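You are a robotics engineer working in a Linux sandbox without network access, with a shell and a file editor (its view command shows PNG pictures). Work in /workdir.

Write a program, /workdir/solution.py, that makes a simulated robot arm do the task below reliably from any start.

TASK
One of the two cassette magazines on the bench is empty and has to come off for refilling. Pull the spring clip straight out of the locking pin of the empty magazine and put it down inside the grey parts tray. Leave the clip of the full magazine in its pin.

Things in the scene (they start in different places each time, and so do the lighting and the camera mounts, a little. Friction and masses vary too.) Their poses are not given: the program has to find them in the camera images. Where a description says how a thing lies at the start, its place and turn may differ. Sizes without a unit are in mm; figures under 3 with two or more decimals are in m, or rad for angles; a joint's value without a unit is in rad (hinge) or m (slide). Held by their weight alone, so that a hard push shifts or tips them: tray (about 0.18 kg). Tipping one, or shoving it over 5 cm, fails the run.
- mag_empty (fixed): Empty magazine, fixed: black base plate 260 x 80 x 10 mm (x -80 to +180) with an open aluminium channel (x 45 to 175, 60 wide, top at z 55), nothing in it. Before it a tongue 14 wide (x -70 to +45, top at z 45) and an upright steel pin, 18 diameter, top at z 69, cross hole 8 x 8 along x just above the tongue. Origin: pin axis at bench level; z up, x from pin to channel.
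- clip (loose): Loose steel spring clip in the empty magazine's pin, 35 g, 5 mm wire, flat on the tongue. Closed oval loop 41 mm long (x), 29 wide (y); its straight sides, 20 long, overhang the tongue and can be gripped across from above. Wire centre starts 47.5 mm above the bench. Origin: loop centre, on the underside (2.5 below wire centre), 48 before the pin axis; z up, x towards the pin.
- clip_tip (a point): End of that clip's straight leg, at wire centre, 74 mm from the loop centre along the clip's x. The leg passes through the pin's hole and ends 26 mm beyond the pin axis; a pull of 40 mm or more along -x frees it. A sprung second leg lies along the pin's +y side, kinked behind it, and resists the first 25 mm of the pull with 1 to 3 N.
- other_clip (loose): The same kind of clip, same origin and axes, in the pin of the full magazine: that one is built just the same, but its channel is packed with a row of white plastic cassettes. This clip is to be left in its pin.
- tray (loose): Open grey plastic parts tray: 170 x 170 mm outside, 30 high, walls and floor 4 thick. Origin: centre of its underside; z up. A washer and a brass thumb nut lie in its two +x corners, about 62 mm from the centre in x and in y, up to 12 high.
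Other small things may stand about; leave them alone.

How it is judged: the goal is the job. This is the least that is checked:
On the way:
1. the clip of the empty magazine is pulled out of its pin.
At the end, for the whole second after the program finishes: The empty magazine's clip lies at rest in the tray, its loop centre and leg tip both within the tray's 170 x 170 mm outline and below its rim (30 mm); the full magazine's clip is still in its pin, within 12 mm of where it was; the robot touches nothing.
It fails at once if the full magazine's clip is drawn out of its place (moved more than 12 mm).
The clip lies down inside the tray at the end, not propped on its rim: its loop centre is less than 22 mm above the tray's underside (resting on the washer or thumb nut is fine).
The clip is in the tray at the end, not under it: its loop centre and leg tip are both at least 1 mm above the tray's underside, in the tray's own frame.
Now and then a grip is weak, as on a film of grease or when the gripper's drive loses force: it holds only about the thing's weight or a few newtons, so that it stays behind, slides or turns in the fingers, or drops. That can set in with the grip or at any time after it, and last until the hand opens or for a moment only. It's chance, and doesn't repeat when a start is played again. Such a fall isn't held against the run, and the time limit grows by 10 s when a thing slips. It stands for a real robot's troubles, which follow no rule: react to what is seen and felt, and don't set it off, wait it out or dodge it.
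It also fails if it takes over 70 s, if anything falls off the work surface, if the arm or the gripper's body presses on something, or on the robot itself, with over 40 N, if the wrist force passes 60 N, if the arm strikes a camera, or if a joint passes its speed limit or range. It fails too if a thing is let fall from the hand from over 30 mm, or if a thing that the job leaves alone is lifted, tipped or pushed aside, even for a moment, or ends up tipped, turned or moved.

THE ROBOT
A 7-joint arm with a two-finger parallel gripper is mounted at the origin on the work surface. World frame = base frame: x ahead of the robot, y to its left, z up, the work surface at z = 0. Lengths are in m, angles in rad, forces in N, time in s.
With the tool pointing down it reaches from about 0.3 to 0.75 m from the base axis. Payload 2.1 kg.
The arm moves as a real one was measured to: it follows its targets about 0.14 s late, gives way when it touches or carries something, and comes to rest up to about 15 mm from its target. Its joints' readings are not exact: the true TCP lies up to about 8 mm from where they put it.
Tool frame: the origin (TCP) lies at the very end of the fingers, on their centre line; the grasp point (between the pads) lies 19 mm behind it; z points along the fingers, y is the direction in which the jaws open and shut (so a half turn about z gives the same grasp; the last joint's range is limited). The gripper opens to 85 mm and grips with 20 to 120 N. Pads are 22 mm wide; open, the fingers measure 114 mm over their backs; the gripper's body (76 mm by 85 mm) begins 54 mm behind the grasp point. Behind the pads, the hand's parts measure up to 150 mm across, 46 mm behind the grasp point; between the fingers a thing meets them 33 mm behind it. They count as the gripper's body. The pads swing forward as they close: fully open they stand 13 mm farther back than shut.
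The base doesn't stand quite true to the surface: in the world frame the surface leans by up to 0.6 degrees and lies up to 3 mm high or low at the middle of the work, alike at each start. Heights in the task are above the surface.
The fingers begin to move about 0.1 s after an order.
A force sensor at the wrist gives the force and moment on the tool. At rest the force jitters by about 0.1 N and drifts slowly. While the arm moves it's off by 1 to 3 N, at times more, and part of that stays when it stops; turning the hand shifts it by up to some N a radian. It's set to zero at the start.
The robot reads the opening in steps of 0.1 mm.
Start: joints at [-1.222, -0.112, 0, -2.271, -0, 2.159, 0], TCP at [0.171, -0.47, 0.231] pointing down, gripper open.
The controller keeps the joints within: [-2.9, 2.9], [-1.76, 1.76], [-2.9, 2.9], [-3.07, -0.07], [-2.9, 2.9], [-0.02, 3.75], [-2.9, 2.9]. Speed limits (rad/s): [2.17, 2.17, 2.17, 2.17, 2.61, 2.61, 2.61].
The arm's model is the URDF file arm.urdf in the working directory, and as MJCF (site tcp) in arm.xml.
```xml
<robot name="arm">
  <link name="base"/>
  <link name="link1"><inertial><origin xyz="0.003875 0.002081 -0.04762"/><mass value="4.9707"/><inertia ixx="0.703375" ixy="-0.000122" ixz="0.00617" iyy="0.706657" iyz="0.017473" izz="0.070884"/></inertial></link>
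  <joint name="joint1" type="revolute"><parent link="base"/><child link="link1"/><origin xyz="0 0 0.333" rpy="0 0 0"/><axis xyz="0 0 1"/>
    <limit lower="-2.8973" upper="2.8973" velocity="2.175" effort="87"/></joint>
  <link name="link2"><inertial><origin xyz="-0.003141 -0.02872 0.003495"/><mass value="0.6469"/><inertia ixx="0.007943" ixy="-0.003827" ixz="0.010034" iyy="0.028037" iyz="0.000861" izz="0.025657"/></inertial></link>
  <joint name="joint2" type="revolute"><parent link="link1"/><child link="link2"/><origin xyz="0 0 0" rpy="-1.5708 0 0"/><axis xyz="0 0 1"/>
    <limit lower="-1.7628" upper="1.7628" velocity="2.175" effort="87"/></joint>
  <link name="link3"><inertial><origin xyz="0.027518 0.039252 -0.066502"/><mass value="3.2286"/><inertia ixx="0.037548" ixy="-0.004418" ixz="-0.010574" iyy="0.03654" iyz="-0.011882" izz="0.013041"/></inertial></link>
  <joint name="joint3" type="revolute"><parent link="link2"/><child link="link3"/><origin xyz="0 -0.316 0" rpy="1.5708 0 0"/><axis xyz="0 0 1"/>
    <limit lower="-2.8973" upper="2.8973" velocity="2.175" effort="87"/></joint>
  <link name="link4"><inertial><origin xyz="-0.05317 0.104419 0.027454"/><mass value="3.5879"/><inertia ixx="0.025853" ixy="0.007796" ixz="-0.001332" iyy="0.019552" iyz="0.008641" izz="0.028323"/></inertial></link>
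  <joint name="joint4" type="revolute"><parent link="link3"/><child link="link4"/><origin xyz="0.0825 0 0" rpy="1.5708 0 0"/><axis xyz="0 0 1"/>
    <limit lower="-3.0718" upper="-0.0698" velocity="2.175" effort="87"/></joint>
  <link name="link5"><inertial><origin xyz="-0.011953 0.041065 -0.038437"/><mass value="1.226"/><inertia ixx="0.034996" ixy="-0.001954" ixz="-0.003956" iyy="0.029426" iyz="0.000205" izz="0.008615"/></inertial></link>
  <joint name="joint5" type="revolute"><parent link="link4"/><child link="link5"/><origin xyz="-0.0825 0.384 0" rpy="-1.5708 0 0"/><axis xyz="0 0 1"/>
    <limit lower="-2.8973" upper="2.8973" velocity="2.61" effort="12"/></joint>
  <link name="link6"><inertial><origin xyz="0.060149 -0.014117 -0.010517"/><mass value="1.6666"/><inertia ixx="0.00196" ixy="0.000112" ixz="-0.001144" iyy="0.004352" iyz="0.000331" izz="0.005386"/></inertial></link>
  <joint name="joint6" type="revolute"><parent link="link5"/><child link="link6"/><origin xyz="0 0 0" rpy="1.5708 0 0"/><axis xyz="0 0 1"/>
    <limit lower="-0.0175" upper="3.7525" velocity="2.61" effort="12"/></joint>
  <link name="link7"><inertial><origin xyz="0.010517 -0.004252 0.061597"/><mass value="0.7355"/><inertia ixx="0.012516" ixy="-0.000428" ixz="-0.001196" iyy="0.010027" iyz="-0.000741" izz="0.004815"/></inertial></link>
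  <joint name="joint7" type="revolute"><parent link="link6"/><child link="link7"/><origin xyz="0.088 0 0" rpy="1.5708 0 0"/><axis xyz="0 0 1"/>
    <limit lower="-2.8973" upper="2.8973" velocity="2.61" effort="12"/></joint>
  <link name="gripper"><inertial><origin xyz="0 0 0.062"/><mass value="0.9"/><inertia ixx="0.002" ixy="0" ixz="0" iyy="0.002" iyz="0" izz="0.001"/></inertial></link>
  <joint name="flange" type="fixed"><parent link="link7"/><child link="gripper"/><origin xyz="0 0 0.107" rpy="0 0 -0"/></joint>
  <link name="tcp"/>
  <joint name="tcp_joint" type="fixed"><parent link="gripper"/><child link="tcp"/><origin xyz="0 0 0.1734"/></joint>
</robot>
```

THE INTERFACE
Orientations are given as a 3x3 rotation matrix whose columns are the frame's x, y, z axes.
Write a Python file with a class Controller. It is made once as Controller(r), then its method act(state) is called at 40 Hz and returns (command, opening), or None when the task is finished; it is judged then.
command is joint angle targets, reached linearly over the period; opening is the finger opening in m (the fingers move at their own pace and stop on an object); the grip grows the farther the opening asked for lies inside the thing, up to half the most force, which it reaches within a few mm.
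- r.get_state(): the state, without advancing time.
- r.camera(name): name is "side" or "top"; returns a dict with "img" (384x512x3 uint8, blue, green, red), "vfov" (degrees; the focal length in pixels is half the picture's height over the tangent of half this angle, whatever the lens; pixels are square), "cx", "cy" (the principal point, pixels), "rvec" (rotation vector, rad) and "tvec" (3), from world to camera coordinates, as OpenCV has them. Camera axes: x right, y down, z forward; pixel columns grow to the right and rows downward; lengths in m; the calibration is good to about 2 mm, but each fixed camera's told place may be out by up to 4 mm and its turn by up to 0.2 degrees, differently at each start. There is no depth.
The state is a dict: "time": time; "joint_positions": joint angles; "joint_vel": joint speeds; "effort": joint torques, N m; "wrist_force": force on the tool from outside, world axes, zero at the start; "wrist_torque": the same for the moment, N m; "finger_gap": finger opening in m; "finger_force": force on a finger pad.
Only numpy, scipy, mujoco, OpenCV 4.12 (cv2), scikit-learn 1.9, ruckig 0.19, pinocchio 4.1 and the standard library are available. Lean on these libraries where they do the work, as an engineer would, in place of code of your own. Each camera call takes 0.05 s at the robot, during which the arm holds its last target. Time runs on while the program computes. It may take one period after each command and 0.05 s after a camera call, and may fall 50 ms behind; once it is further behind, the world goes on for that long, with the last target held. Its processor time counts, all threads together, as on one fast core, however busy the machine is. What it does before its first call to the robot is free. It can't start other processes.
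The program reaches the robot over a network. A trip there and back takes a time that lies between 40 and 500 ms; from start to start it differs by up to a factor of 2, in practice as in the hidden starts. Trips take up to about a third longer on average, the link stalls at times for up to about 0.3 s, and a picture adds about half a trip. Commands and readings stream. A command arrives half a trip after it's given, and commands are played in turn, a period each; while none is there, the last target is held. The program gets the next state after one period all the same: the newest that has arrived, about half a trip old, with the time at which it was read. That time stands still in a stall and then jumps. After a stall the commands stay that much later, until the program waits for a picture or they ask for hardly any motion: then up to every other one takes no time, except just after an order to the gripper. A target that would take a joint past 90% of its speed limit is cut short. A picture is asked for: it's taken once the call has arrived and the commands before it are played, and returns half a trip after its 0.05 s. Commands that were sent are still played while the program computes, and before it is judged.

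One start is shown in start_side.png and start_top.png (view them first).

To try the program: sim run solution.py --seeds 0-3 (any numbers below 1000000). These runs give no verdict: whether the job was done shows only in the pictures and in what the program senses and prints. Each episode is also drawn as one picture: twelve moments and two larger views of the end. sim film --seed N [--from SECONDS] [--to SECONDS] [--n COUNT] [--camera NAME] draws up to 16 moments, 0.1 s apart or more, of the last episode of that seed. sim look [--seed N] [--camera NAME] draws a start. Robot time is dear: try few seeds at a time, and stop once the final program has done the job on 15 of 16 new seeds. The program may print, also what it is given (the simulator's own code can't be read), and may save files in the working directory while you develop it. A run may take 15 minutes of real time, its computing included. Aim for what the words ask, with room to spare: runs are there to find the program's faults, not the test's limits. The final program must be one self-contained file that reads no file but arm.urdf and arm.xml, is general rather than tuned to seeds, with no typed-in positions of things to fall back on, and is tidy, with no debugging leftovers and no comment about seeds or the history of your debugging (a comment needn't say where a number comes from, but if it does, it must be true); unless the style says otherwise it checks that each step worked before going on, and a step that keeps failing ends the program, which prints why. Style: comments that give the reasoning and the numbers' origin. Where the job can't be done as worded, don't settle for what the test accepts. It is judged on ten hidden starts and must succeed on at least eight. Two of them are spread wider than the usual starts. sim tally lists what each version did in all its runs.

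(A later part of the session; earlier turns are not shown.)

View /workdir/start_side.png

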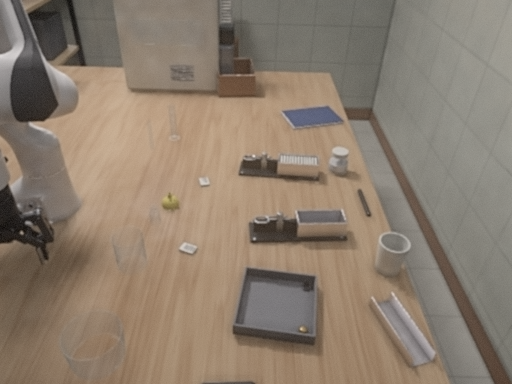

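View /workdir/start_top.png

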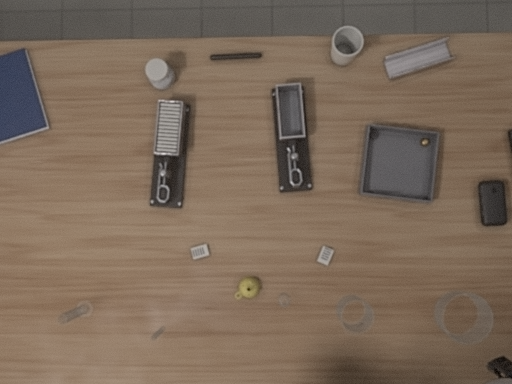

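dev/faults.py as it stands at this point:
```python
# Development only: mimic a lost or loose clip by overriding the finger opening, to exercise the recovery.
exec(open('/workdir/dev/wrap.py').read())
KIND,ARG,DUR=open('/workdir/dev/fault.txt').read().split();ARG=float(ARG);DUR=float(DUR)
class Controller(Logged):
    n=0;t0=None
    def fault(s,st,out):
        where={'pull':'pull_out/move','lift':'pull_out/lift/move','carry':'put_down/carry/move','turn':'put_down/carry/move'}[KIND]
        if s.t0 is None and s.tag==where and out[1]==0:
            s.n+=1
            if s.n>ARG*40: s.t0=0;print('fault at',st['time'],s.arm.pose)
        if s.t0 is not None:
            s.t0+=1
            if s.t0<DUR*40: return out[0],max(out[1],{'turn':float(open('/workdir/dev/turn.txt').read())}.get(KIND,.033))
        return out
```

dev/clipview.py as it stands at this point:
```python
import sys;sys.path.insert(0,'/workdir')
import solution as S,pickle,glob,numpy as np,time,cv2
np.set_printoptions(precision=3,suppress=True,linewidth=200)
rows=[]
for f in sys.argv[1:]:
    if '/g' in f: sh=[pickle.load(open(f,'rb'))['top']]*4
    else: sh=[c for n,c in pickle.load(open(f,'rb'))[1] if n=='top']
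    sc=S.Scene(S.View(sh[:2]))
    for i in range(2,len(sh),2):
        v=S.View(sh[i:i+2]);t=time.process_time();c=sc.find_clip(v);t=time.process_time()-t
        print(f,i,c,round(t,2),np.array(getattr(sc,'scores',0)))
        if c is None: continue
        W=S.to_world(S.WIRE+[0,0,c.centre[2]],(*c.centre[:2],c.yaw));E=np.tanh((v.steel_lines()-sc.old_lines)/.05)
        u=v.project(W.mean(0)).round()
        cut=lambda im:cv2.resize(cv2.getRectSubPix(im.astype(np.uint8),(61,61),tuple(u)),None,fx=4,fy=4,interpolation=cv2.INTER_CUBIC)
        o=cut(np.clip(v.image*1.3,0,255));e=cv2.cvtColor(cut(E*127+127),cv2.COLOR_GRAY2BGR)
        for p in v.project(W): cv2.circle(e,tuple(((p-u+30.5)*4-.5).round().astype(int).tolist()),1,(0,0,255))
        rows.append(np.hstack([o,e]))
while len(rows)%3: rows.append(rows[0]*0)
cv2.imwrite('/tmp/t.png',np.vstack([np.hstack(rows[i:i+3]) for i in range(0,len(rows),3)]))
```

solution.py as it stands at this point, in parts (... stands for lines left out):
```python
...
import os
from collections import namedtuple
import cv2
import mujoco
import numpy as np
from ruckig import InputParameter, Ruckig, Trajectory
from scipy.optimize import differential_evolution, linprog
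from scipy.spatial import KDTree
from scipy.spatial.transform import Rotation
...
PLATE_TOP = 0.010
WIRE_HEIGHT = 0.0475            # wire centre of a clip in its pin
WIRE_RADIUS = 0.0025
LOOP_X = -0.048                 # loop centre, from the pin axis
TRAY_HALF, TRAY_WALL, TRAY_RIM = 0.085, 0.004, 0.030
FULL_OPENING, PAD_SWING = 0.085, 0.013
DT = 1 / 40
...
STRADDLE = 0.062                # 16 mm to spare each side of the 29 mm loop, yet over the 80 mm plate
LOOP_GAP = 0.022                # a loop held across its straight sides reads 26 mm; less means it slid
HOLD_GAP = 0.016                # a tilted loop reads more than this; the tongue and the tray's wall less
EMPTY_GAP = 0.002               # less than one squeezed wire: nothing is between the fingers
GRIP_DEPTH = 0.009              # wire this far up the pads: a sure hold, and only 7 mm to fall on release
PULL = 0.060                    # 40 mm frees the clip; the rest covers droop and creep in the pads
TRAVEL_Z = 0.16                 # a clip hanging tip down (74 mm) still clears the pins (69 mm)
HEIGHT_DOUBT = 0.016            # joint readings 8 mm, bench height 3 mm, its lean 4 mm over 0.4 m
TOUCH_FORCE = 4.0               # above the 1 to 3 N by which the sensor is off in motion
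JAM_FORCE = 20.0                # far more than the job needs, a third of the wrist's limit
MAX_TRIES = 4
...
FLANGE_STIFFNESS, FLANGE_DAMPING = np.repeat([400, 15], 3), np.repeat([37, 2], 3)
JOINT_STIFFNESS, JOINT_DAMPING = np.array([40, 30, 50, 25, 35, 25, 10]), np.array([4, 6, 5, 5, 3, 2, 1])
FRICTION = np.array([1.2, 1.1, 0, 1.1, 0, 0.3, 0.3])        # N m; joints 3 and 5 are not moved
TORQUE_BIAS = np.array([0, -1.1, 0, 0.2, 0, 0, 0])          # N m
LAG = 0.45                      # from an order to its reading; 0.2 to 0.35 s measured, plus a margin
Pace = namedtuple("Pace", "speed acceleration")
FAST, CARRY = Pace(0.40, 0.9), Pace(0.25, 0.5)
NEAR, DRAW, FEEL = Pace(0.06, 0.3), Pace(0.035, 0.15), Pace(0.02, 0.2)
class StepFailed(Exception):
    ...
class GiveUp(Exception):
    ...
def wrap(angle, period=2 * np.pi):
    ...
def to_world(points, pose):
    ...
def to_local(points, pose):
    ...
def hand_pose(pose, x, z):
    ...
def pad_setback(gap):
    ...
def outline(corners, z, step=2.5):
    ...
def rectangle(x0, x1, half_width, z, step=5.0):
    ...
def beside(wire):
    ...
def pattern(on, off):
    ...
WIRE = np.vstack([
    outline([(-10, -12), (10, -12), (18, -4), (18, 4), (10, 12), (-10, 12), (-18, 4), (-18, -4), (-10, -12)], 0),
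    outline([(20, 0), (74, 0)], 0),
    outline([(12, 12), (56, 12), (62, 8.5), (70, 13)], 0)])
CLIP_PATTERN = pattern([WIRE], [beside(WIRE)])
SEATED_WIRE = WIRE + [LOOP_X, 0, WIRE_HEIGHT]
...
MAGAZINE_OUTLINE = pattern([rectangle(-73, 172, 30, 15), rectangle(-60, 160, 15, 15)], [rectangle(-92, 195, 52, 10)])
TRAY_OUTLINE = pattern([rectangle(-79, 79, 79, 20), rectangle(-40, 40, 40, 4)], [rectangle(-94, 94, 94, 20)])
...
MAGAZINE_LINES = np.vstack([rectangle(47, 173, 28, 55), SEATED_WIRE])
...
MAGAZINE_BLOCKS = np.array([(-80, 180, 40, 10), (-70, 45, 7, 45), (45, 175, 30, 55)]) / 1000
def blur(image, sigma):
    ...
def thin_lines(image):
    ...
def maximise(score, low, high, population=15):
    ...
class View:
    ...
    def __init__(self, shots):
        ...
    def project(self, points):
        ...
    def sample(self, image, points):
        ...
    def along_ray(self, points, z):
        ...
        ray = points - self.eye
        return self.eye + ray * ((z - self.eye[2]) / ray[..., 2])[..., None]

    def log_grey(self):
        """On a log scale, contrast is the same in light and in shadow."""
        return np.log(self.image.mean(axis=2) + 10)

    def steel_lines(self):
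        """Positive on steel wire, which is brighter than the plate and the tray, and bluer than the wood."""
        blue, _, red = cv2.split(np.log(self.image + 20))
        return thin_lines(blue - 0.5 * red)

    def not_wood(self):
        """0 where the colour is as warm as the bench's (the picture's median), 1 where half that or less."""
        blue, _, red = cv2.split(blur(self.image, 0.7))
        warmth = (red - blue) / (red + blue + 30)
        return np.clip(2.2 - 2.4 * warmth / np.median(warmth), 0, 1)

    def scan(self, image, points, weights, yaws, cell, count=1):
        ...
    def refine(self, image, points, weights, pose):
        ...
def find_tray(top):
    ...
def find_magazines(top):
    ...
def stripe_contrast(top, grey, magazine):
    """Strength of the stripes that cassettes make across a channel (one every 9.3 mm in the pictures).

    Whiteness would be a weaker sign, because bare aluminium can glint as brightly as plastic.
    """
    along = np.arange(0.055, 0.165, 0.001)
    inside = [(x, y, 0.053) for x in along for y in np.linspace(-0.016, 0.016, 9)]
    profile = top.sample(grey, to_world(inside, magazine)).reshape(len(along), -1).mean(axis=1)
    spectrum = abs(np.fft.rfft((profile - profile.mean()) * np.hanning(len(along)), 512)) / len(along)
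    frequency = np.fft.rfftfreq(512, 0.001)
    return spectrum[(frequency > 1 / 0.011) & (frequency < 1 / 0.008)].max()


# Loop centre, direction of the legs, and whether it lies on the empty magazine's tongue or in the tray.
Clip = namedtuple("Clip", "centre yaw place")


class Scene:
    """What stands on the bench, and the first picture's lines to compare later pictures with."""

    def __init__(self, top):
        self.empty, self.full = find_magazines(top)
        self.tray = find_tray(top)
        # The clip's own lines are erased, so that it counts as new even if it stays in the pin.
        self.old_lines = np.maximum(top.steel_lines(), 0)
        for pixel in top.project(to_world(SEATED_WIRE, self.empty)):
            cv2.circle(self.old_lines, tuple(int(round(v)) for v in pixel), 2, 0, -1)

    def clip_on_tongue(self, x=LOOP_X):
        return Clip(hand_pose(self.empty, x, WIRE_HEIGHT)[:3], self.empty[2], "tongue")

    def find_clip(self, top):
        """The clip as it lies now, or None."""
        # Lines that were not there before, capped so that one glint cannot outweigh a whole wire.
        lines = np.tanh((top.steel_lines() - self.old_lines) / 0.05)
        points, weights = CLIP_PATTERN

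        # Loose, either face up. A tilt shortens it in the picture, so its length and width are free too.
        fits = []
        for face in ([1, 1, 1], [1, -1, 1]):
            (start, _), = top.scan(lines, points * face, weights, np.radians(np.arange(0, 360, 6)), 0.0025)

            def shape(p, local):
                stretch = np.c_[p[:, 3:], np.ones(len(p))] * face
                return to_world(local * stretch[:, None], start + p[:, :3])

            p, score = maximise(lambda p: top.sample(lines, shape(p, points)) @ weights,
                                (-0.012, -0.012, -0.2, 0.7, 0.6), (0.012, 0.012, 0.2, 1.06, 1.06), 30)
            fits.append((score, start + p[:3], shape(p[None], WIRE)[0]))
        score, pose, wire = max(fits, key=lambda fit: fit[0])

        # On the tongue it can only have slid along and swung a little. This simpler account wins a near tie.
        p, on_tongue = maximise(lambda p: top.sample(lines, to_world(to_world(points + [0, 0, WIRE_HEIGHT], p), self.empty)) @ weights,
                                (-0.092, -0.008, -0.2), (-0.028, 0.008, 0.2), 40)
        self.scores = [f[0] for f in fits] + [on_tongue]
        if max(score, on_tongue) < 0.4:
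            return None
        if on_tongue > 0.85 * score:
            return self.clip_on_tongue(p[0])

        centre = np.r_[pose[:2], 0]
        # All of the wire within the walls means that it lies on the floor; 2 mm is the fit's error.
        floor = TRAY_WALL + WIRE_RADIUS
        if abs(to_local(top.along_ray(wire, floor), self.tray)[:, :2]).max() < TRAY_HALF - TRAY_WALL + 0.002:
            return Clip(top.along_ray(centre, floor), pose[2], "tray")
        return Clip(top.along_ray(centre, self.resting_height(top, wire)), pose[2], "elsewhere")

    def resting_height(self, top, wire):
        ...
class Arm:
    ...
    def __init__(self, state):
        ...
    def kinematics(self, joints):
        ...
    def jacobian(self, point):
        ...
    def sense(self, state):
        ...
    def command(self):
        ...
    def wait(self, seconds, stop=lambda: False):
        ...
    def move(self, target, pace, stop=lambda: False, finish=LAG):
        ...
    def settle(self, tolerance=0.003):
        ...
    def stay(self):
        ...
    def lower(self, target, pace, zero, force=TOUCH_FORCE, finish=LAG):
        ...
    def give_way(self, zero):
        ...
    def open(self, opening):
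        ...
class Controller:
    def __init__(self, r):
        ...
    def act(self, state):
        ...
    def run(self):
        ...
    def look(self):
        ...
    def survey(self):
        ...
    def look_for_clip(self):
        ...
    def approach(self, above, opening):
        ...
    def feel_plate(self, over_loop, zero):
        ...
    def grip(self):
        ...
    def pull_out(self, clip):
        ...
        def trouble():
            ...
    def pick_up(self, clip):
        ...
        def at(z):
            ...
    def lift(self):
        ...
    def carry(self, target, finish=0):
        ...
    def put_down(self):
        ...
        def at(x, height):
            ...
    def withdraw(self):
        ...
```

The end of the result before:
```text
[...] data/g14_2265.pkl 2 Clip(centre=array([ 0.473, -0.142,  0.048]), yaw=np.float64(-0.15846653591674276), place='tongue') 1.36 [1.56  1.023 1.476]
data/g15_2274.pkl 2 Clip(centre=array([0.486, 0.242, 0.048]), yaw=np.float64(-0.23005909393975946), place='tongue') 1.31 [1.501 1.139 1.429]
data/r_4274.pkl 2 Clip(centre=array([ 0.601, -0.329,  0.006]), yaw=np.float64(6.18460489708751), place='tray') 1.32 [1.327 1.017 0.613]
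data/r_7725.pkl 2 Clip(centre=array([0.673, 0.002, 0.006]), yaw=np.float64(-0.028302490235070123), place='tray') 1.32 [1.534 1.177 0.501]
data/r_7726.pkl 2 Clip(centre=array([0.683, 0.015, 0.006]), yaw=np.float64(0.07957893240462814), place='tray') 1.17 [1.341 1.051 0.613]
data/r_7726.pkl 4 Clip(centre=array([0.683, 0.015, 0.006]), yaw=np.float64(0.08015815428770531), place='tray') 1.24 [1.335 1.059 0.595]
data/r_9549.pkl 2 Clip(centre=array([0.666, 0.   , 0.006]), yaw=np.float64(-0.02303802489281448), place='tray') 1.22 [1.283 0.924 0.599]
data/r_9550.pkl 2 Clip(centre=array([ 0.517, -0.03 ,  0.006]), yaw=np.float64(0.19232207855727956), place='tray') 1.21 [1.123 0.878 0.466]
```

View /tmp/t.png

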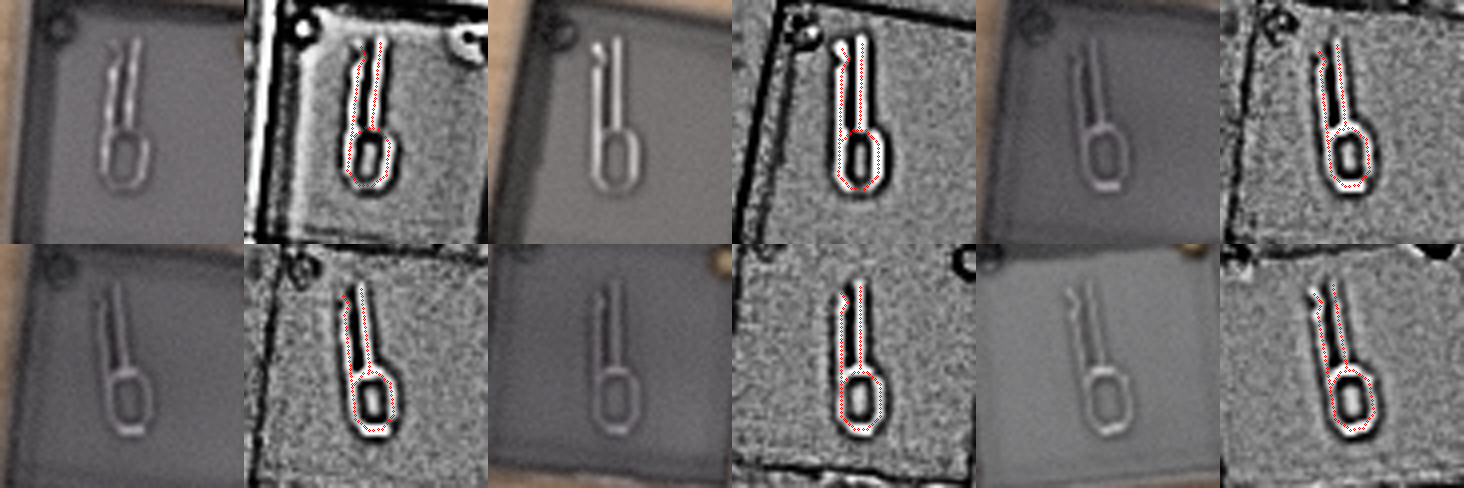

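```bash
cd /workdir; sed -i 's/if on_tongue > 0.85 \* score:/if on_tongue > max(0.85 * score, 0.8):/; s/if max(score, on_tongue) < 0.4:/if max(score, on_tongue) < 0.5:/' solution.py; mkdir -p old; mv data/r_* old/
echo carry 0.5 0.5 > dev/fault.txt; sim run dev/faults.py --seeds 20,21
echo pull 0.6 1.0 > dev/fault.txt; sim run dev/faults.py --seeds 22
echo lift 0.1 0.5 > dev/fault.txt; sim run dev/faults.py --seeds 23,24
python dev/clipview.py $(ls -tr data/r_*.pkl) | cut -c1-200
```

View /tmp/t.png

```text
seed 20: ran (55.46 s, 5.08 s of it while the program computed)
  peaks (forces smoothed over 0.04 s; joint_speed as a share of its limit): {'wrist_N': 10.14, 'joint_speed': 0.51}
  printed:
    fault at 14.1167 [0.424 0.139 0.159 0.017]
    Try failed: the clip fell out of the fingers.
      seen [ 0.154 -0.562  0.002] yaw 4.73 elsewhere [0.572 0.453 0.494] in tray frame [-0.464 -0.216  0.002] mag frame [-0.379 -0.714  0.002]
    Try failed: the fingers missed the loop.
      seen [ 0.154 -0.562  0.002] yaw 4.73 elsewhere [0.512 0.457 0.366] in tray frame [-0.463 -0.216  0.002] mag frame [-0.379 -0.714  0.002]
    Try failed: the fingers missed the loop.
      seen [ 0.154 -0.562  0.002] yaw 4.73 elsewhere [0.539 0.496 0.373] in tray frame [-0.464 -0.216  0.002] mag frame [-0.379 -0.714  0.002]
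    Try failed: the fingers missed the loop.
      seen [ 0.56  -0.016  0.048] yaw 6.0 elsewhere [0.619 0.414 0.386] in tray frame [0.042 0.24  0.048] mag frame [ 0.033 -0.172  0.048]
    Stopped: the clip is not in the tray after 4 tries.
    /workdir/data/r_11356.pkl bench 0.004722861903489313 mag [0.525 0.156 0.01 ] tray [ 0.566 -0.259  0.198]
seed 21: ran (47.5 s, 2.47 s of it while the program computed)
  peaks (forces smoothed over 0.04 s; joint_speed as a share of its limit): {'wrist_N': 10.32, 'joint_speed': 0.55}
  printed:
    fault at 15.4583 [ 0.411 -0.346  0.158 -0.2  ]
    Try failed: the clip fell out of the fingers.
      seen [ 0.453 -0.206  0.002] yaw 5.76 elsewhere [1.01  0.774 0.574] in tray frame [-0.037 -0.595  0.002] mag frame [-0.096  0.151  0.002]
      seen [0.555 0.378 0.006] yaw 6.07 tray [1.271 1.037 0.587] in tray frame [-0.025 -0.002  0.006] mag frame [-0.114  0.744  0.006]
    Done: the clip is seen lying in the tray.
    /workdir/data/r_11357.pkl bench 0.0044182150312867055 mag [ 0.516 -0.373 -0.204] tray [ 0.579  0.376 -0.153]
seed 20 drawn, picture: /workdir/pics/film_26_20.png
seed 21 drawn, picture: /workdir/pics/film_26_21.png
2 run
seed 22: ran (43.18 s, 2.64 s of it while the program computed)
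  peaks (forces smoothed over 0.04 s; joint_speed as a share of its limit): {'wrist_N': 7.06, 'joint_speed': 0.51}
  printed:
    fault at 11.0167 [ 0.543 -0.163  0.043  0.081]
    Try failed: the clip slid in the fingers.
      seen [ 0.53  -0.164  0.048] yaw 0.08 tongue [1.515 1.082 1.471] in tray frame [-0.111 -0.493  0.048] mag frame [-0.069 -0.     0.047]
      seen [0.552 0.328 0.006] yaw 0.19 tray [1.489 1.17  0.534] in tray frame [-0.024 -0.008  0.006] mag frame [-0.007  0.489  0.006]
    Done: the clip is seen lying in the tray.
    /workdir/data/r_13532.pkl bench 0.004993892588597761 mag [ 0.599 -0.159  0.081] tray [0.575 0.339 0.131]
seed 22 drawn, picture: /workdir/pics/film_27_22.png
1 run
seed 23: ran (43.66 s, 2.49 s of it while the program computed)
  peaks (forces smoothed over 0.04 s; joint_speed as a share of its limit): {'wrist_N': 6.9, 'joint_speed': 0.54}
  printed:
    fault at 12.3167 [ 0.491  0.258  0.043 -0.194]
    Try failed: the clip fell out of the fingers.
      seen [0.494 0.286 0.008] yaw 0.48 elsewhere [0.929 1.28  0.534] in tray frame [-0.056  0.239  0.008] mag frame [-0.111  0.029  0.008]
      seen [0.492 0.041 0.006] yaw 6.23 tray [1.017 1.318 0.541] in tray frame [-0.031 -0.005  0.006] mag frame [-0.065 -0.212  0.006]
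    Done: the clip is seen lying in the tray.
    /workdir/data/r_14524.pkl bench 0.006072874920428968 mag [ 0.597  0.236 -0.199] tray [ 0.524  0.043 -0.111]
seed 24: ran (46.18 s, 2.49 s of it while the program computed)
  peaks (forces smoothed over 0.04 s; joint_speed as a share of its limit): {'wrist_N': 10.05, 'joint_speed': 0.67}
  printed:
    fault at 12.725 [0.369 0.321 0.042 0.003]
    Try failed: the clip fell out of the fingers.
      seen [0.369 0.335 0.008] yaw 0.82 elsewhere [0.928 1.272 0.478] in tray frame [-0.331  0.337  0.008] mag frame [-0.108  0.014  0.008]
      seen [ 0.627 -0.074  0.006] yaw 1.41 tray [0.961 1.242 0.473] in tray frame [-0.008 -0.024  0.006] mag frame [ 0.151 -0.395  0.006]
    Done: the clip is seen lying in the tray.
    /workdir/data/r_14525.pkl bench 0.005038175637208993 mag [ 0.477  0.321 -0.002] tray [ 0.639 -0.052 -0.167]
seed 23 drawn, picture: /workdir/pics/film_29_23.png
seed 24 drawn, picture: /workdir/pics/film_29_24.png
2 run
data/r_11357.pkl 2 Clip(centre=array([ 0.453, -0.206,  0.002]), yaw=np.float64(5.7579885948228124), place='elsewhere') 1.33 [1.01  0.774 0.574]
data/r_11357.pkl 4 Clip(centre=array([0.555, 0.378, 0.006]), yaw=np.float64(6.066933995317088), place='tray') 1.33 [1.271 1.037 0.587]
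data/r_11356.pkl 2 Clip(centre=array([ 0.154, -0.562,  0.002]), yaw=np.float64(4.730546170891682), place='elsewhere') 1.37 [0.572 0.453 0.494]
data/r_11356.pkl 4 Clip(centre=array([ 0.154, -0.562,  0.002]), yaw=np.float64(4.726444691500356), place='elsewhere') 1.44 [0.512 0.457 0.366]
data/r_11356.pkl 6 Clip(centre=array([ 0.154, -0.562,  0.002]), yaw=np.float64(4.7324593764861245), place='elsewhere') 1.3 [0.539 0.496 0.373]
data/r_11356.pkl 8 Clip(centre=array([ 0.56 , -0.016,  0.048]), yaw=np.float64(5.997107087794954), place='elsewhere') 1.34 [0.619 0.414 0.386]
data/r_13532.pkl 2 Clip(centre=array([ 0.53 , -0.164,  0.048]), yaw=np.float64(0.08098045197732363), place='tongue') 1.24 [1.515 1.082 1.471]
data/r_13532.pkl 4 Clip(centre=array([0.552, 0.328, 0.006]), yaw=np.float64(0.1908619819778259), place='tray') 1.27 [1.489 1.17  0.534]
data/r_14524.pkl 2 Clip(centre=array([0.494, 0.286, 0.008]), yaw=np.float64(0.4793920840407457), place='elsewhere') 1.25 [0.929 1.28  0.534]
data/r_14524.pkl 4 Clip(centre=array([0.492, 0.041, 0.006]), yaw=np.float64(6.231382477559999), place='tray') 1.22 [1.017 1.318 0.541]
data/r_14525.pkl 2 Clip(centre=array([0.369, 0.335, 0.008]), yaw=np.float64(0.824385674788675), place='elsewhere') 1.2 [0.928 1.272 0.478]
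data/r_14525.pkl 4 Clip(centre=array([ 0.627, -0.074,  0.006]), yaw=np.float64(1.4077265893198732), place='tray') 1.22 [0.961 1.242 0.473]
```

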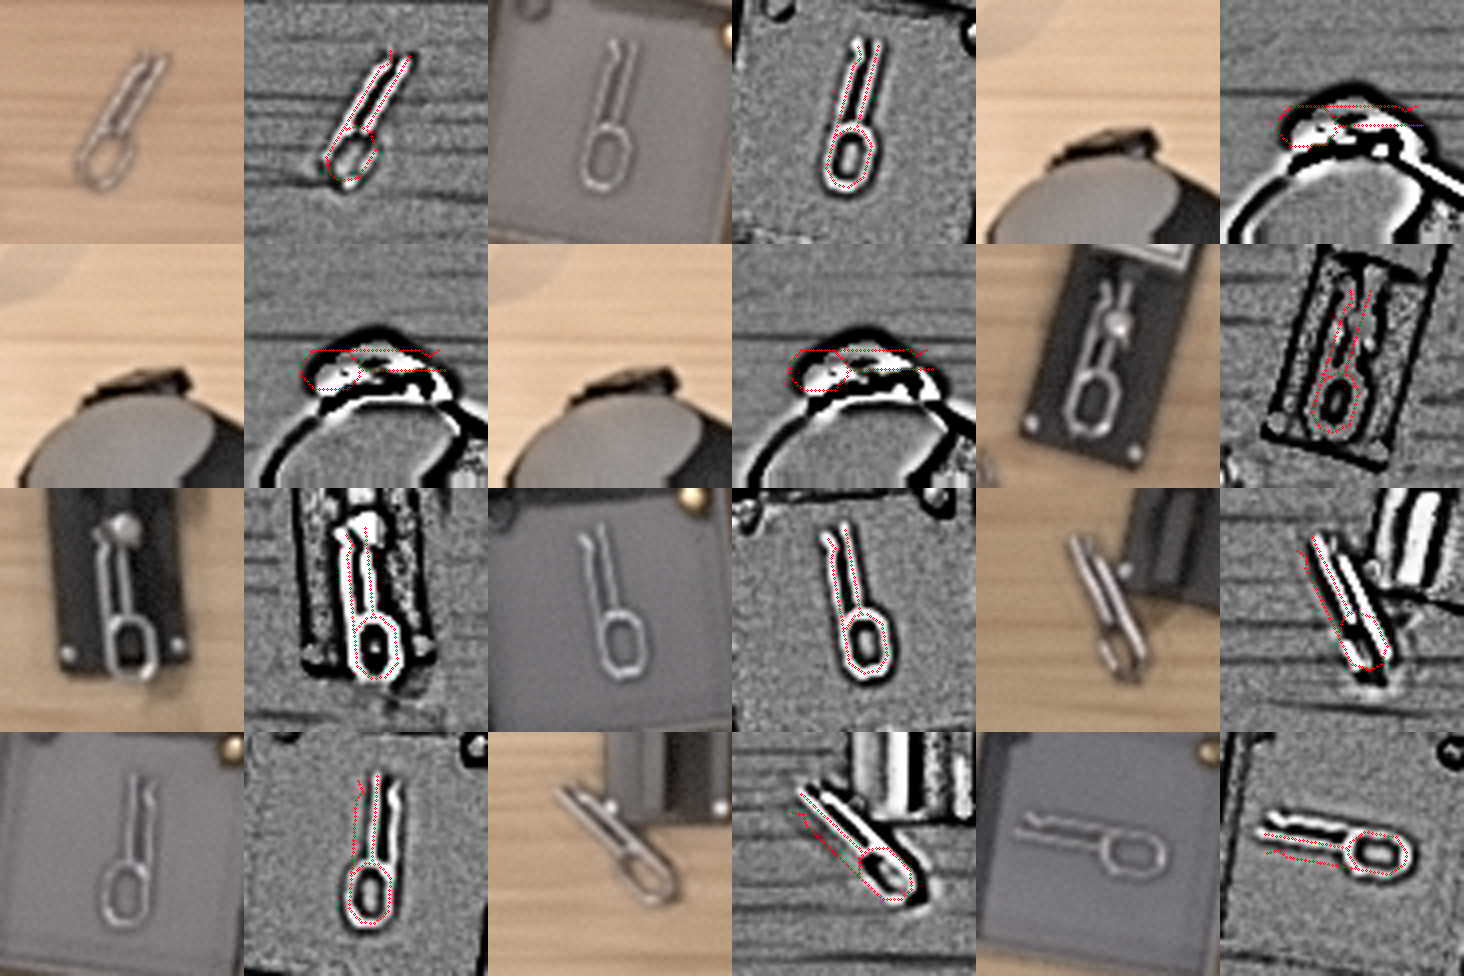

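```bash
cd /workdir; python - <<'E'
import sys;sys.path.insert(0,'/workdir')
import solution as S,pickle,numpy as np,cv2
sh=[c for n,c in pickle.load(open('data/r_11356.pkl','rb'))[1] if n=='top']
a=S.View(sh[:2]);sc=S.Scene(a);v=S.View(sh[2:4]);E=np.tanh((v.steel_lines()-sc.old_lines)/.05)
f=lambda im:cv2.resize(im[90:290,130:350].astype(np.uint8),None,fx=4,fy=4,interpolation=cv2.INTER_CUBIC)
cv2.imwrite('/tmp/t.png',np.hstack([f(v.image),f(cv2.cvtColor(E*127+127,cv2.COLOR_GRAY2BGR))]))
E
```

View /tmp/t.png

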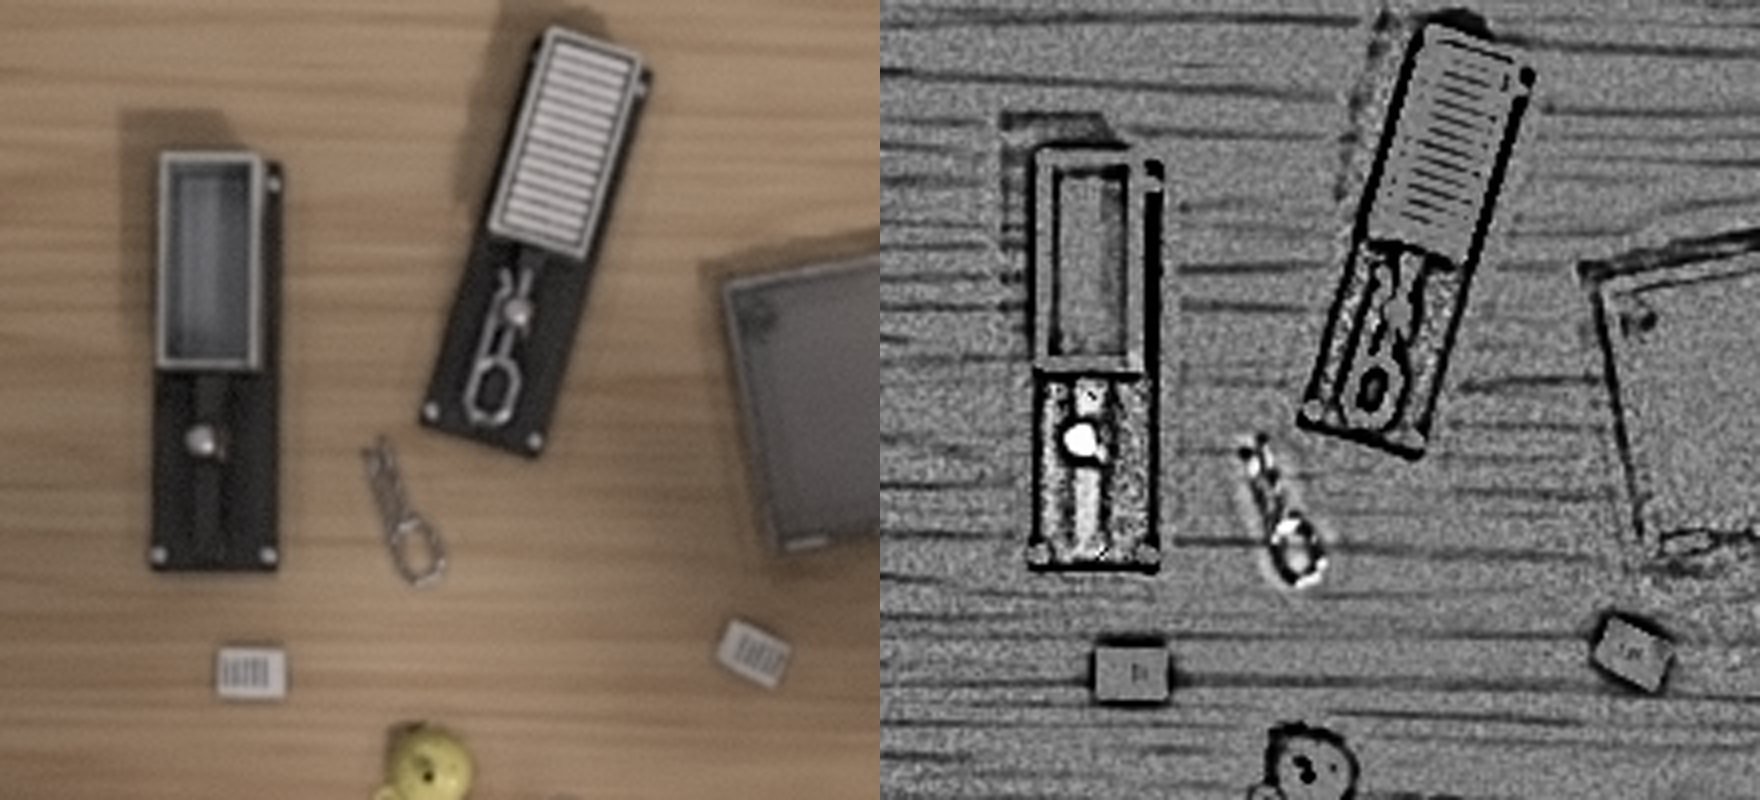

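```bash
cd /workdir; python - <<'E'
s=open('solution.py').read()
def rep(a,b):
    global s
    assert s.count(a)==1,a
    s=s.replace(a,b)
def between(a,b,new):
    global s
    i=s.index(a);j=s.index(b,i);s=s[:i]+new+s[j:]
between("    def steel_lines","    def not_wood",'''    def steel_lines(self, on_grey):
        """Positive on steel wire. It is brighter than the plate and the tray (where `on_grey` is 1).
        On wood it may be brighter or darker, but it is always bluer."""
        blue, _, red = cv2.split(np.log(self.image + 20))
        return on_grey * thin_lines(blue + red) / 4 + (1 - on_grey) * 1.5 * thin_lines(blue - red)

''')
between("        self.old_lines = np.maximum","    def clip_on_tongue",'''        self.on_grey = top.not_wood()
        self.old_lines = top.steel_lines(self.on_grey)
        for pixel in top.project(to_world(SEATED_WIRE, self.empty)):
            cv2.circle(self.old_lines, tuple(int(round(v)) for v in pixel), 4, 0, -1)
        # The parked hand never looks quite the same twice. It is nearer the base than a clip can fall.
        rows, columns = np.indices(self.on_grey.shape)
        self.watched = np.ones_like(self.on_grey)
        corners = top.project(np.array([(0.25, 0.7, 0), (0.25, -0.7, 0), (-0.2, -0.7, 0), (-0.2, 0.7, 0)]))
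        cv2.fillConvexPoly(self.watched, corners.astype(np.int32), 0)

'''.replace("        rows, columns = np.indices(self.on_grey.shape)\n",""))
rep('''        # Lines that were not there before, capped so that one glint cannot outweigh a whole wire.
        lines = np.tanh((top.steel_lines() - self.old_lines) / 0.05)
''','''        lines = self.new_lines(top)
''')
rep("    def find_clip(self",'''    def new_lines(self, top):
        """Lines that were not there before, capped so that one glint cannot outweigh a whole wire."""
        return np.tanh((top.steel_lines(self.on_grey) - self.old_lines) / 0.05) * self.watched

    def find_clip(self''')
open('solution.py','w').write(s)
E
sed -i 's/E=np.tanh.*/E=sc.new_lines(v)/' dev/clipview.py
python dev/clipview.py old/r_*.pkl data/g0[0-7]*| cut -c1-200; python dev/clipview.py $(ls -tr data/r_*.pkl) | cut -c1-200
```

View /tmp/t.png

```text
old/r_4274.pkl 2 Clip(centre=array([ 0.601, -0.329,  0.006]), yaw=np.float64(6.18368656272033), place='tray') 1.21 [1.329 1.02  0.592]
old/r_7725.pkl 2 Clip(centre=array([0.673, 0.002, 0.006]), yaw=np.float64(-0.027759761698914788), place='tray') 1.17 [1.516 1.166 0.386]
old/r_7726.pkl 2 Clip(centre=array([0.683, 0.015, 0.006]), yaw=np.float64(0.08068187501656543), place='tray') 1.14 [1.348 1.058 0.494]
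old/r_7726.pkl 4 Clip(centre=array([0.683, 0.015, 0.006]), yaw=np.float64(0.07968253459852126), place='tray') 1.15 [1.339 1.063 0.472]
old/r_9549.pkl 2 Clip(centre=array([0.666, 0.   , 0.006]), yaw=np.float64(-0.023416102970753274), place='tray') 1.22 [1.282 0.934 0.466]
old/r_9550.pkl 2 Clip(centre=array([ 0.517, -0.03 ,  0.006]), yaw=np.float64(0.19140623142070404), place='tray') 1.14 [1.141 0.886 0.413]
data/g00_959.pkl 2 Clip(centre=array([0.569, 0.057, 0.048]), yaw=np.float64(0.2216907239842411), place='tongue') 1.23 [1.236 1.023 1.37 ]
data/g01_965.pkl 2 Clip(centre=array([ 0.504, -0.094,  0.048]), yaw=np.float64(0.04319330684668319), place='tongue') 1.22 [1.522 0.921 1.45 ]
data/g02_964.pkl 2 Clip(centre=array([0.574, 0.259, 0.048]), yaw=np.float64(-0.20737188445502072), place='tongue') 1.22 [1.508 1.074 1.441]
data/g03_958.pkl 2 Clip(centre=array([ 0.462, -0.245,  0.048]), yaw=np.float64(-0.2437474210480214), place='tongue') 1.18 [1.578 1.108 1.51 ]
data/g04_1451.pkl 2 Clip(centre=array([ 0.406, -0.151,  0.048]), yaw=np.float64(-0.10896324635323472), place='tongue') 1.2 [1.48  1.023 1.421]
data/g05_1453.pkl 2 Clip(centre=array([ 0.532, -0.244,  0.048]), yaw=np.float64(-0.1336346117097247), place='tongue') 1.16 [1.552 1.08  1.501]
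data/g06_1450.pkl 2 Clip(centre=array([0.549, 0.338, 0.048]), yaw=np.float64(-0.21383858103887882), place='tongue') 1.22 [1.458 1.04  1.406]
data/g07_1448.pkl 2 Clip(centre=array([ 0.603, -0.219,  0.048]), yaw=np.float64(-0.057156039787448515), place='tongue') 1.21 [1.51 1.07 1.45]
data/r_11357.pkl 2 Clip(centre=array([ 0.451, -0.205,  0.002]), yaw=np.float64(5.753758269171609), place='elsewhere') 1.26 [0.898 0.571 0.408]
data/r_11357.pkl 4 Clip(centre=array([0.555, 0.378, 0.006]), yaw=np.float64(6.065151601966329), place='tray') 1.29 [1.206 0.988 0.414]
data/r_11356.pkl 2 Clip(centre=array([0.539, 0.152, 0.048]), yaw=np.float64(3.171060563454146), place='elsewhere') 1.32 [0.42  0.503 0.316]
data/r_11356.pkl 4 None 1.44 [0.388 0.426 0.288]
data/r_11356.pkl 6 None 1.35 [0.398 0.465 0.292]
data/r_11356.pkl 8 None 1.31 [0.384 0.438 0.329]
data/r_13532.pkl 2 Clip(centre=array([ 0.53 , -0.164,  0.048]), yaw=np.float64(0.08098045197732363), place='tongue') 1.28 [1.48  1.072 1.362]
data/r_13532.pkl 4 Clip(centre=array([0.552, 0.328, 0.006]), yaw=np.float64(0.19319494906683177), place='tray') 1.25 [1.484 1.176 0.512]
data/r_14524.pkl 2 Clip(centre=array([0.492, 0.285, 0.008]), yaw=np.float64(0.49237676479618375), place='elsewhere') 1.29 [0.566 0.871 0.441]
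data/r_14524.pkl 4 Clip(centre=array([0.492, 0.041, 0.006]), yaw=np.float64(6.2304974542966685), place='tray') 1.22 [1.01  1.296 0.408]
data/r_14525.pkl 2 Clip(centre=array([0.368, 0.334, 0.008]), yaw=np.float64(0.8358906896975834), place='elsewhere') 1.28 [0.624 0.97  0.308]
data/r_14525.pkl 4 Clip(centre=array([ 0.627, -0.074,  0.006]), yaw=np.float64(1.4061484951861551), place='tray') 1.24 [0.978 1.264 0.328]
```

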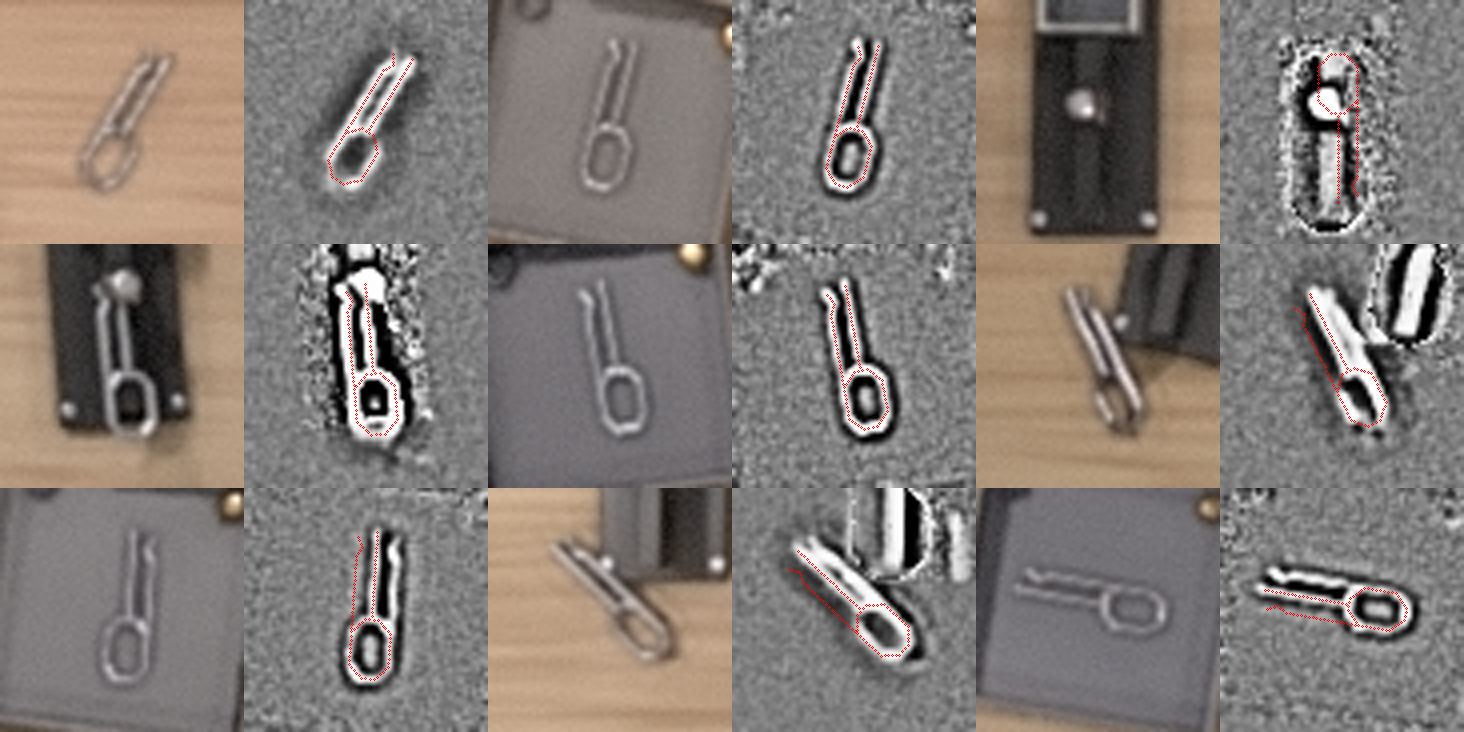

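```bash
cd /workdir; python - <<'E'
import sys;sys.path.insert(0,'/workdir')
import solution as S,pickle,numpy as np,cv2
rows=[]
for f,P in (('11356',(.455,.03,0)),('11357',(.47,-.215,0)),('14524',(.51,.295,0))):
    sh=[c for n,c in pickle.load(open(f'data/r_{f}.pkl','rb'))[1] if n=='top']
    a=S.View(sh[:2]);v=S.View(sh[2:4]);d=np.log(v.image+20)-np.log(a.image+20);u=v.project(np.array(P))
    cut=lambda im:cv2.resize(cv2.getRectSubPix(np.clip(im,0,255).astype(np.uint8),(71,71),tuple(u.round())),None,fx=5,fy=5,interpolation=cv2.INTER_CUBIC)
    g=lambda x:cv2.cvtColor(cut(x*400+127),cv2.COLOR_GRAY2BGR)
    rows.append(np.hstack([cut(v.image),g(d[...,0]),g(d[...,2]),g(d[...,0]-d[...,2]),g(1.5*S.thin_lines(d[...,0]-d[...,2])*5)]))
cv2.imwrite('/tmp/t.png',np.vstack(rows))
E
```

View /tmp/t.png

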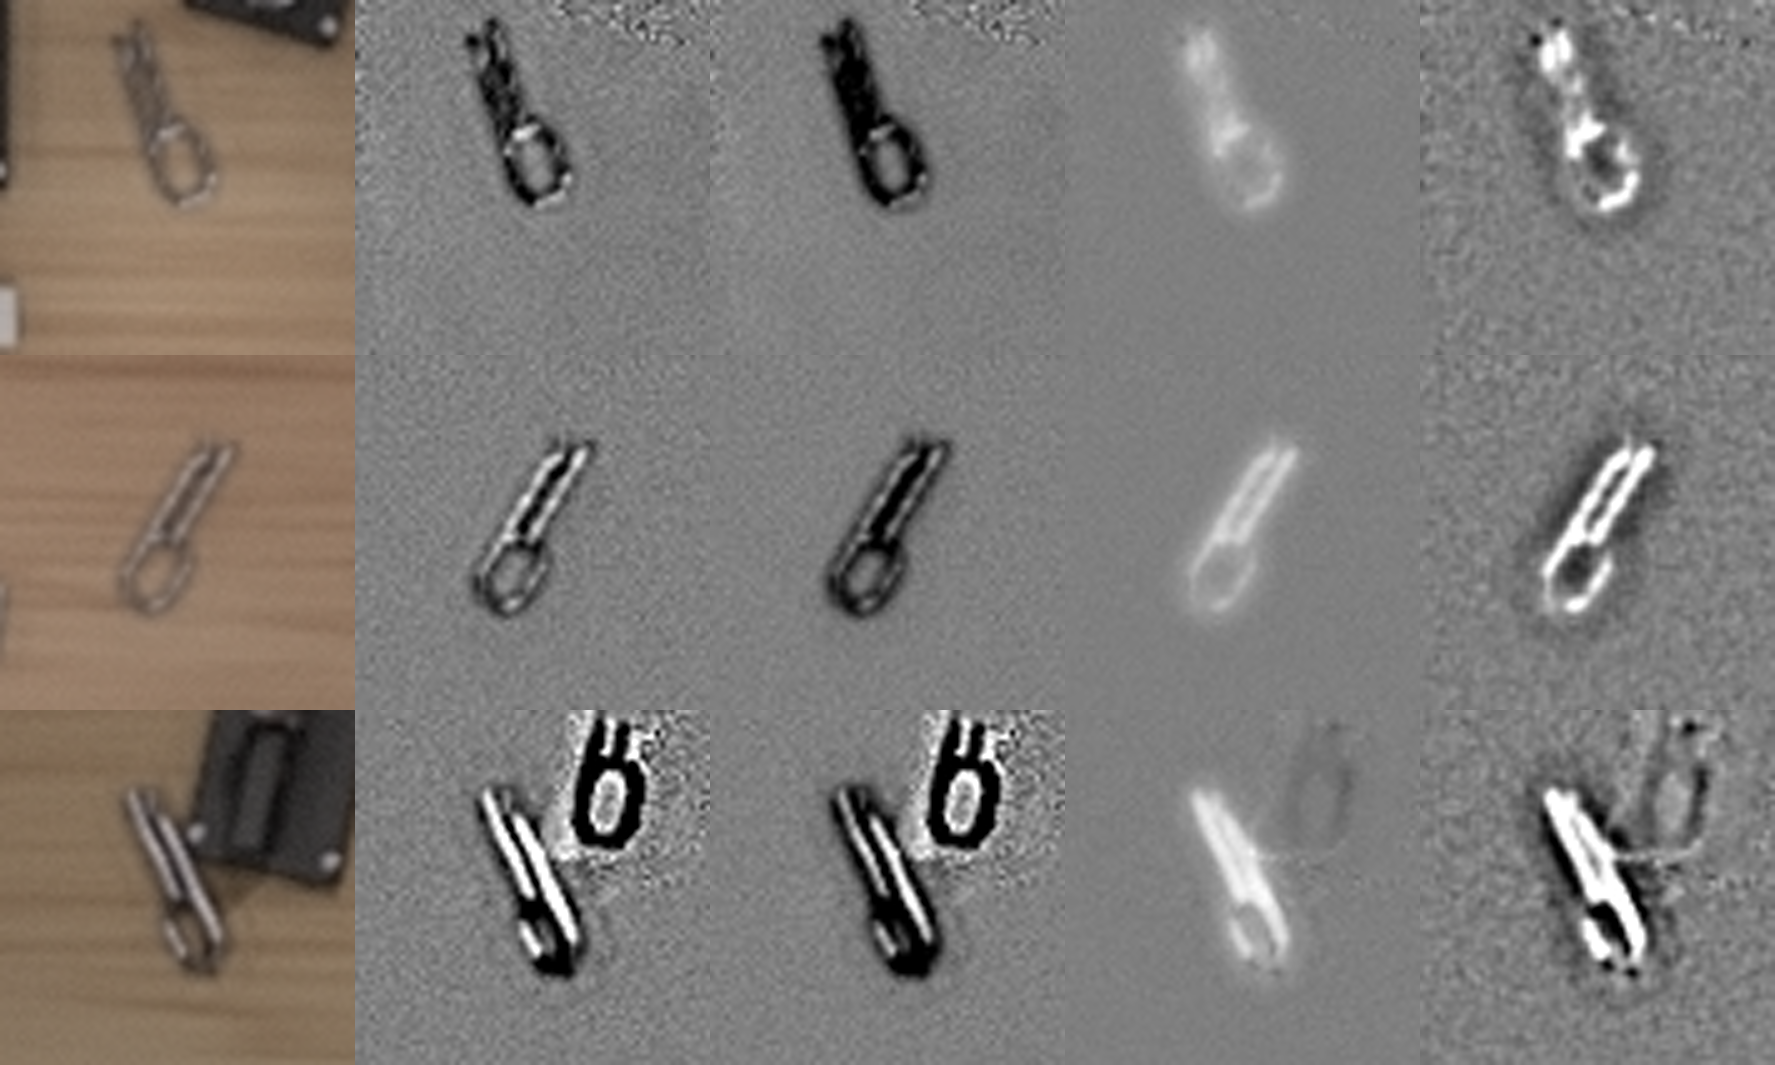

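```bash
cd /workdir; python - <<'E'
s=open('solution.py').read()
def rep(a,b):
    global s
    assert s.count(a)==1,a
    s=s.replace(a,b)
def between(a,b,new):
    global s
    i=s.index(a);j=s.index(b,i);s=s[:i]+new+s[j:]
between("    def steel_lines","    def not_wood","")
between("        # The clip's own lines are erased","        # The parked hand",'''        self.on_grey = top.not_wood()
        # The clip is painted out, so that it counts as new even if it stays in the pin. A
        # morphological opening wider than the wire removes it and keeps its dark ground.
        near_clip = np.zeros(self.on_grey.shape, np.uint8)
        for pixel in top.project(to_world(SEATED_WIRE, self.empty)):
            cv2.circle(near_clip, tuple(int(round(v)) for v in pixel), 3, 1, -1)
        painted_out = blur(cv2.morphologyEx(blur(top.image, 0.7), cv2.MORPH_OPEN, np.ones((5, 5))), 1)
        self.background = np.where(near_clip[..., None], painted_out, top.image)
''')
between("    def new_lines","    def find_clip",'''    def new_lines(self, top):
        """Positive on steel wire that was not there before.

        Steel is brighter than the plate and the tray. On wood it may be brighter or darker, but it
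        is always bluer. Each is scaled by a faint clip's contrast, and capped so that one glint
        cannot outweigh a whole wire.
        """
        blue, green, red = cv2.split(np.log((top.image + 60) / (self.background + 60)))
        brighter, bluer = thin_lines(green) / G1, thin_lines(blue - red) / G2
        return np.tanh(self.on_grey * brighter + (1 - self.on_grey) * bluer) * self.watched

''')
rep("and the first picture's lines to compare later pictures with","and the first picture to compare later ones with")
open('solution.py','w').write(s)
E
cat > /tmp/tune.py <<'E'
import sys;sys.path.insert(0,'/workdir')
import solution as S,pickle,glob,numpy as np,cv2
from multiprocessing import Pool
np.set_printoptions(precision=2,suppress=True,linewidth=200);cv2.setNumThreads(1)
def job(a):
    f,i,S.G1,S.G2=a
    sh=[c for n,c in pickle.load(open(f,'rb'))[1] if n=='top'];sc=S.Scene(S.View(sh[:2]));v=S.View(sh[i:i+2]);c=sc.find_clip(v);s=sc.scores
    if c is None: return (0,max(s),s[2])
    u=v.project(S.to_world([[.027,0,c.centre[2]]],(*c.centre[:2],c.yaw)))[0];cv2.circle(sc.watched,tuple(u.astype(int).tolist()),27,0,-1);sc.find_clip(v)
    return (max(s[:2]),max(sc.scores),s[2])
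L=[(f'data/r_{n}.pkl',i) for n,i in ((11356,2),(11357,2),(14524,2),(14525,2),(11357,4),(14525,4),(13532,2))]+[('old/r_9550.pkl',2),('old/r_7726.pkl',2),('old/r_4274.pkl',2)]
for g in ((.04,.012),(.06,.012),(.06,.007)):
    with Pool(4) as p: print(g,'\n',np.array(p.map(job,[l+g for l in L])).T)
E
OMP_NUM_THREADS=1 python /tmp/tune.py
```

```text
(0.04, 0.012) 
 [[0.65 1.07 0.99 1.12 1.56 1.61 1.54 1.5  1.63 1.51]
 [0.52 0.63 0.58 0.49 0.62 0.61 0.36 0.65 0.57 1.05]
 [0.48 0.61 0.59 0.45 0.59 0.49 1.45 0.39 0.45 0.67]]
(0.06, 0.012) 
 [[0.65 1.07 0.98 1.1  1.34 1.4  1.5  1.27 1.43 1.37]
 [0.46 0.53 0.5  0.43 0.53 0.53 0.28 0.55 0.46 1.01]
 [0.4  0.51 0.51 0.41 0.49 0.34 1.42 0.34 0.4  0.58]]
(0.06, 0.007) 
 [[0.75 1.17 1.05 1.19 1.34 1.4  1.51 1.27 1.43 1.37]
 [0.46 0.54 0.49 0.43 0.54 0.53 0.18 0.55 0.46 1.01]
 [0.4  0.51 0.51 0.42 0.49 0.43 1.41 0.34 0.43 0.57]]
```

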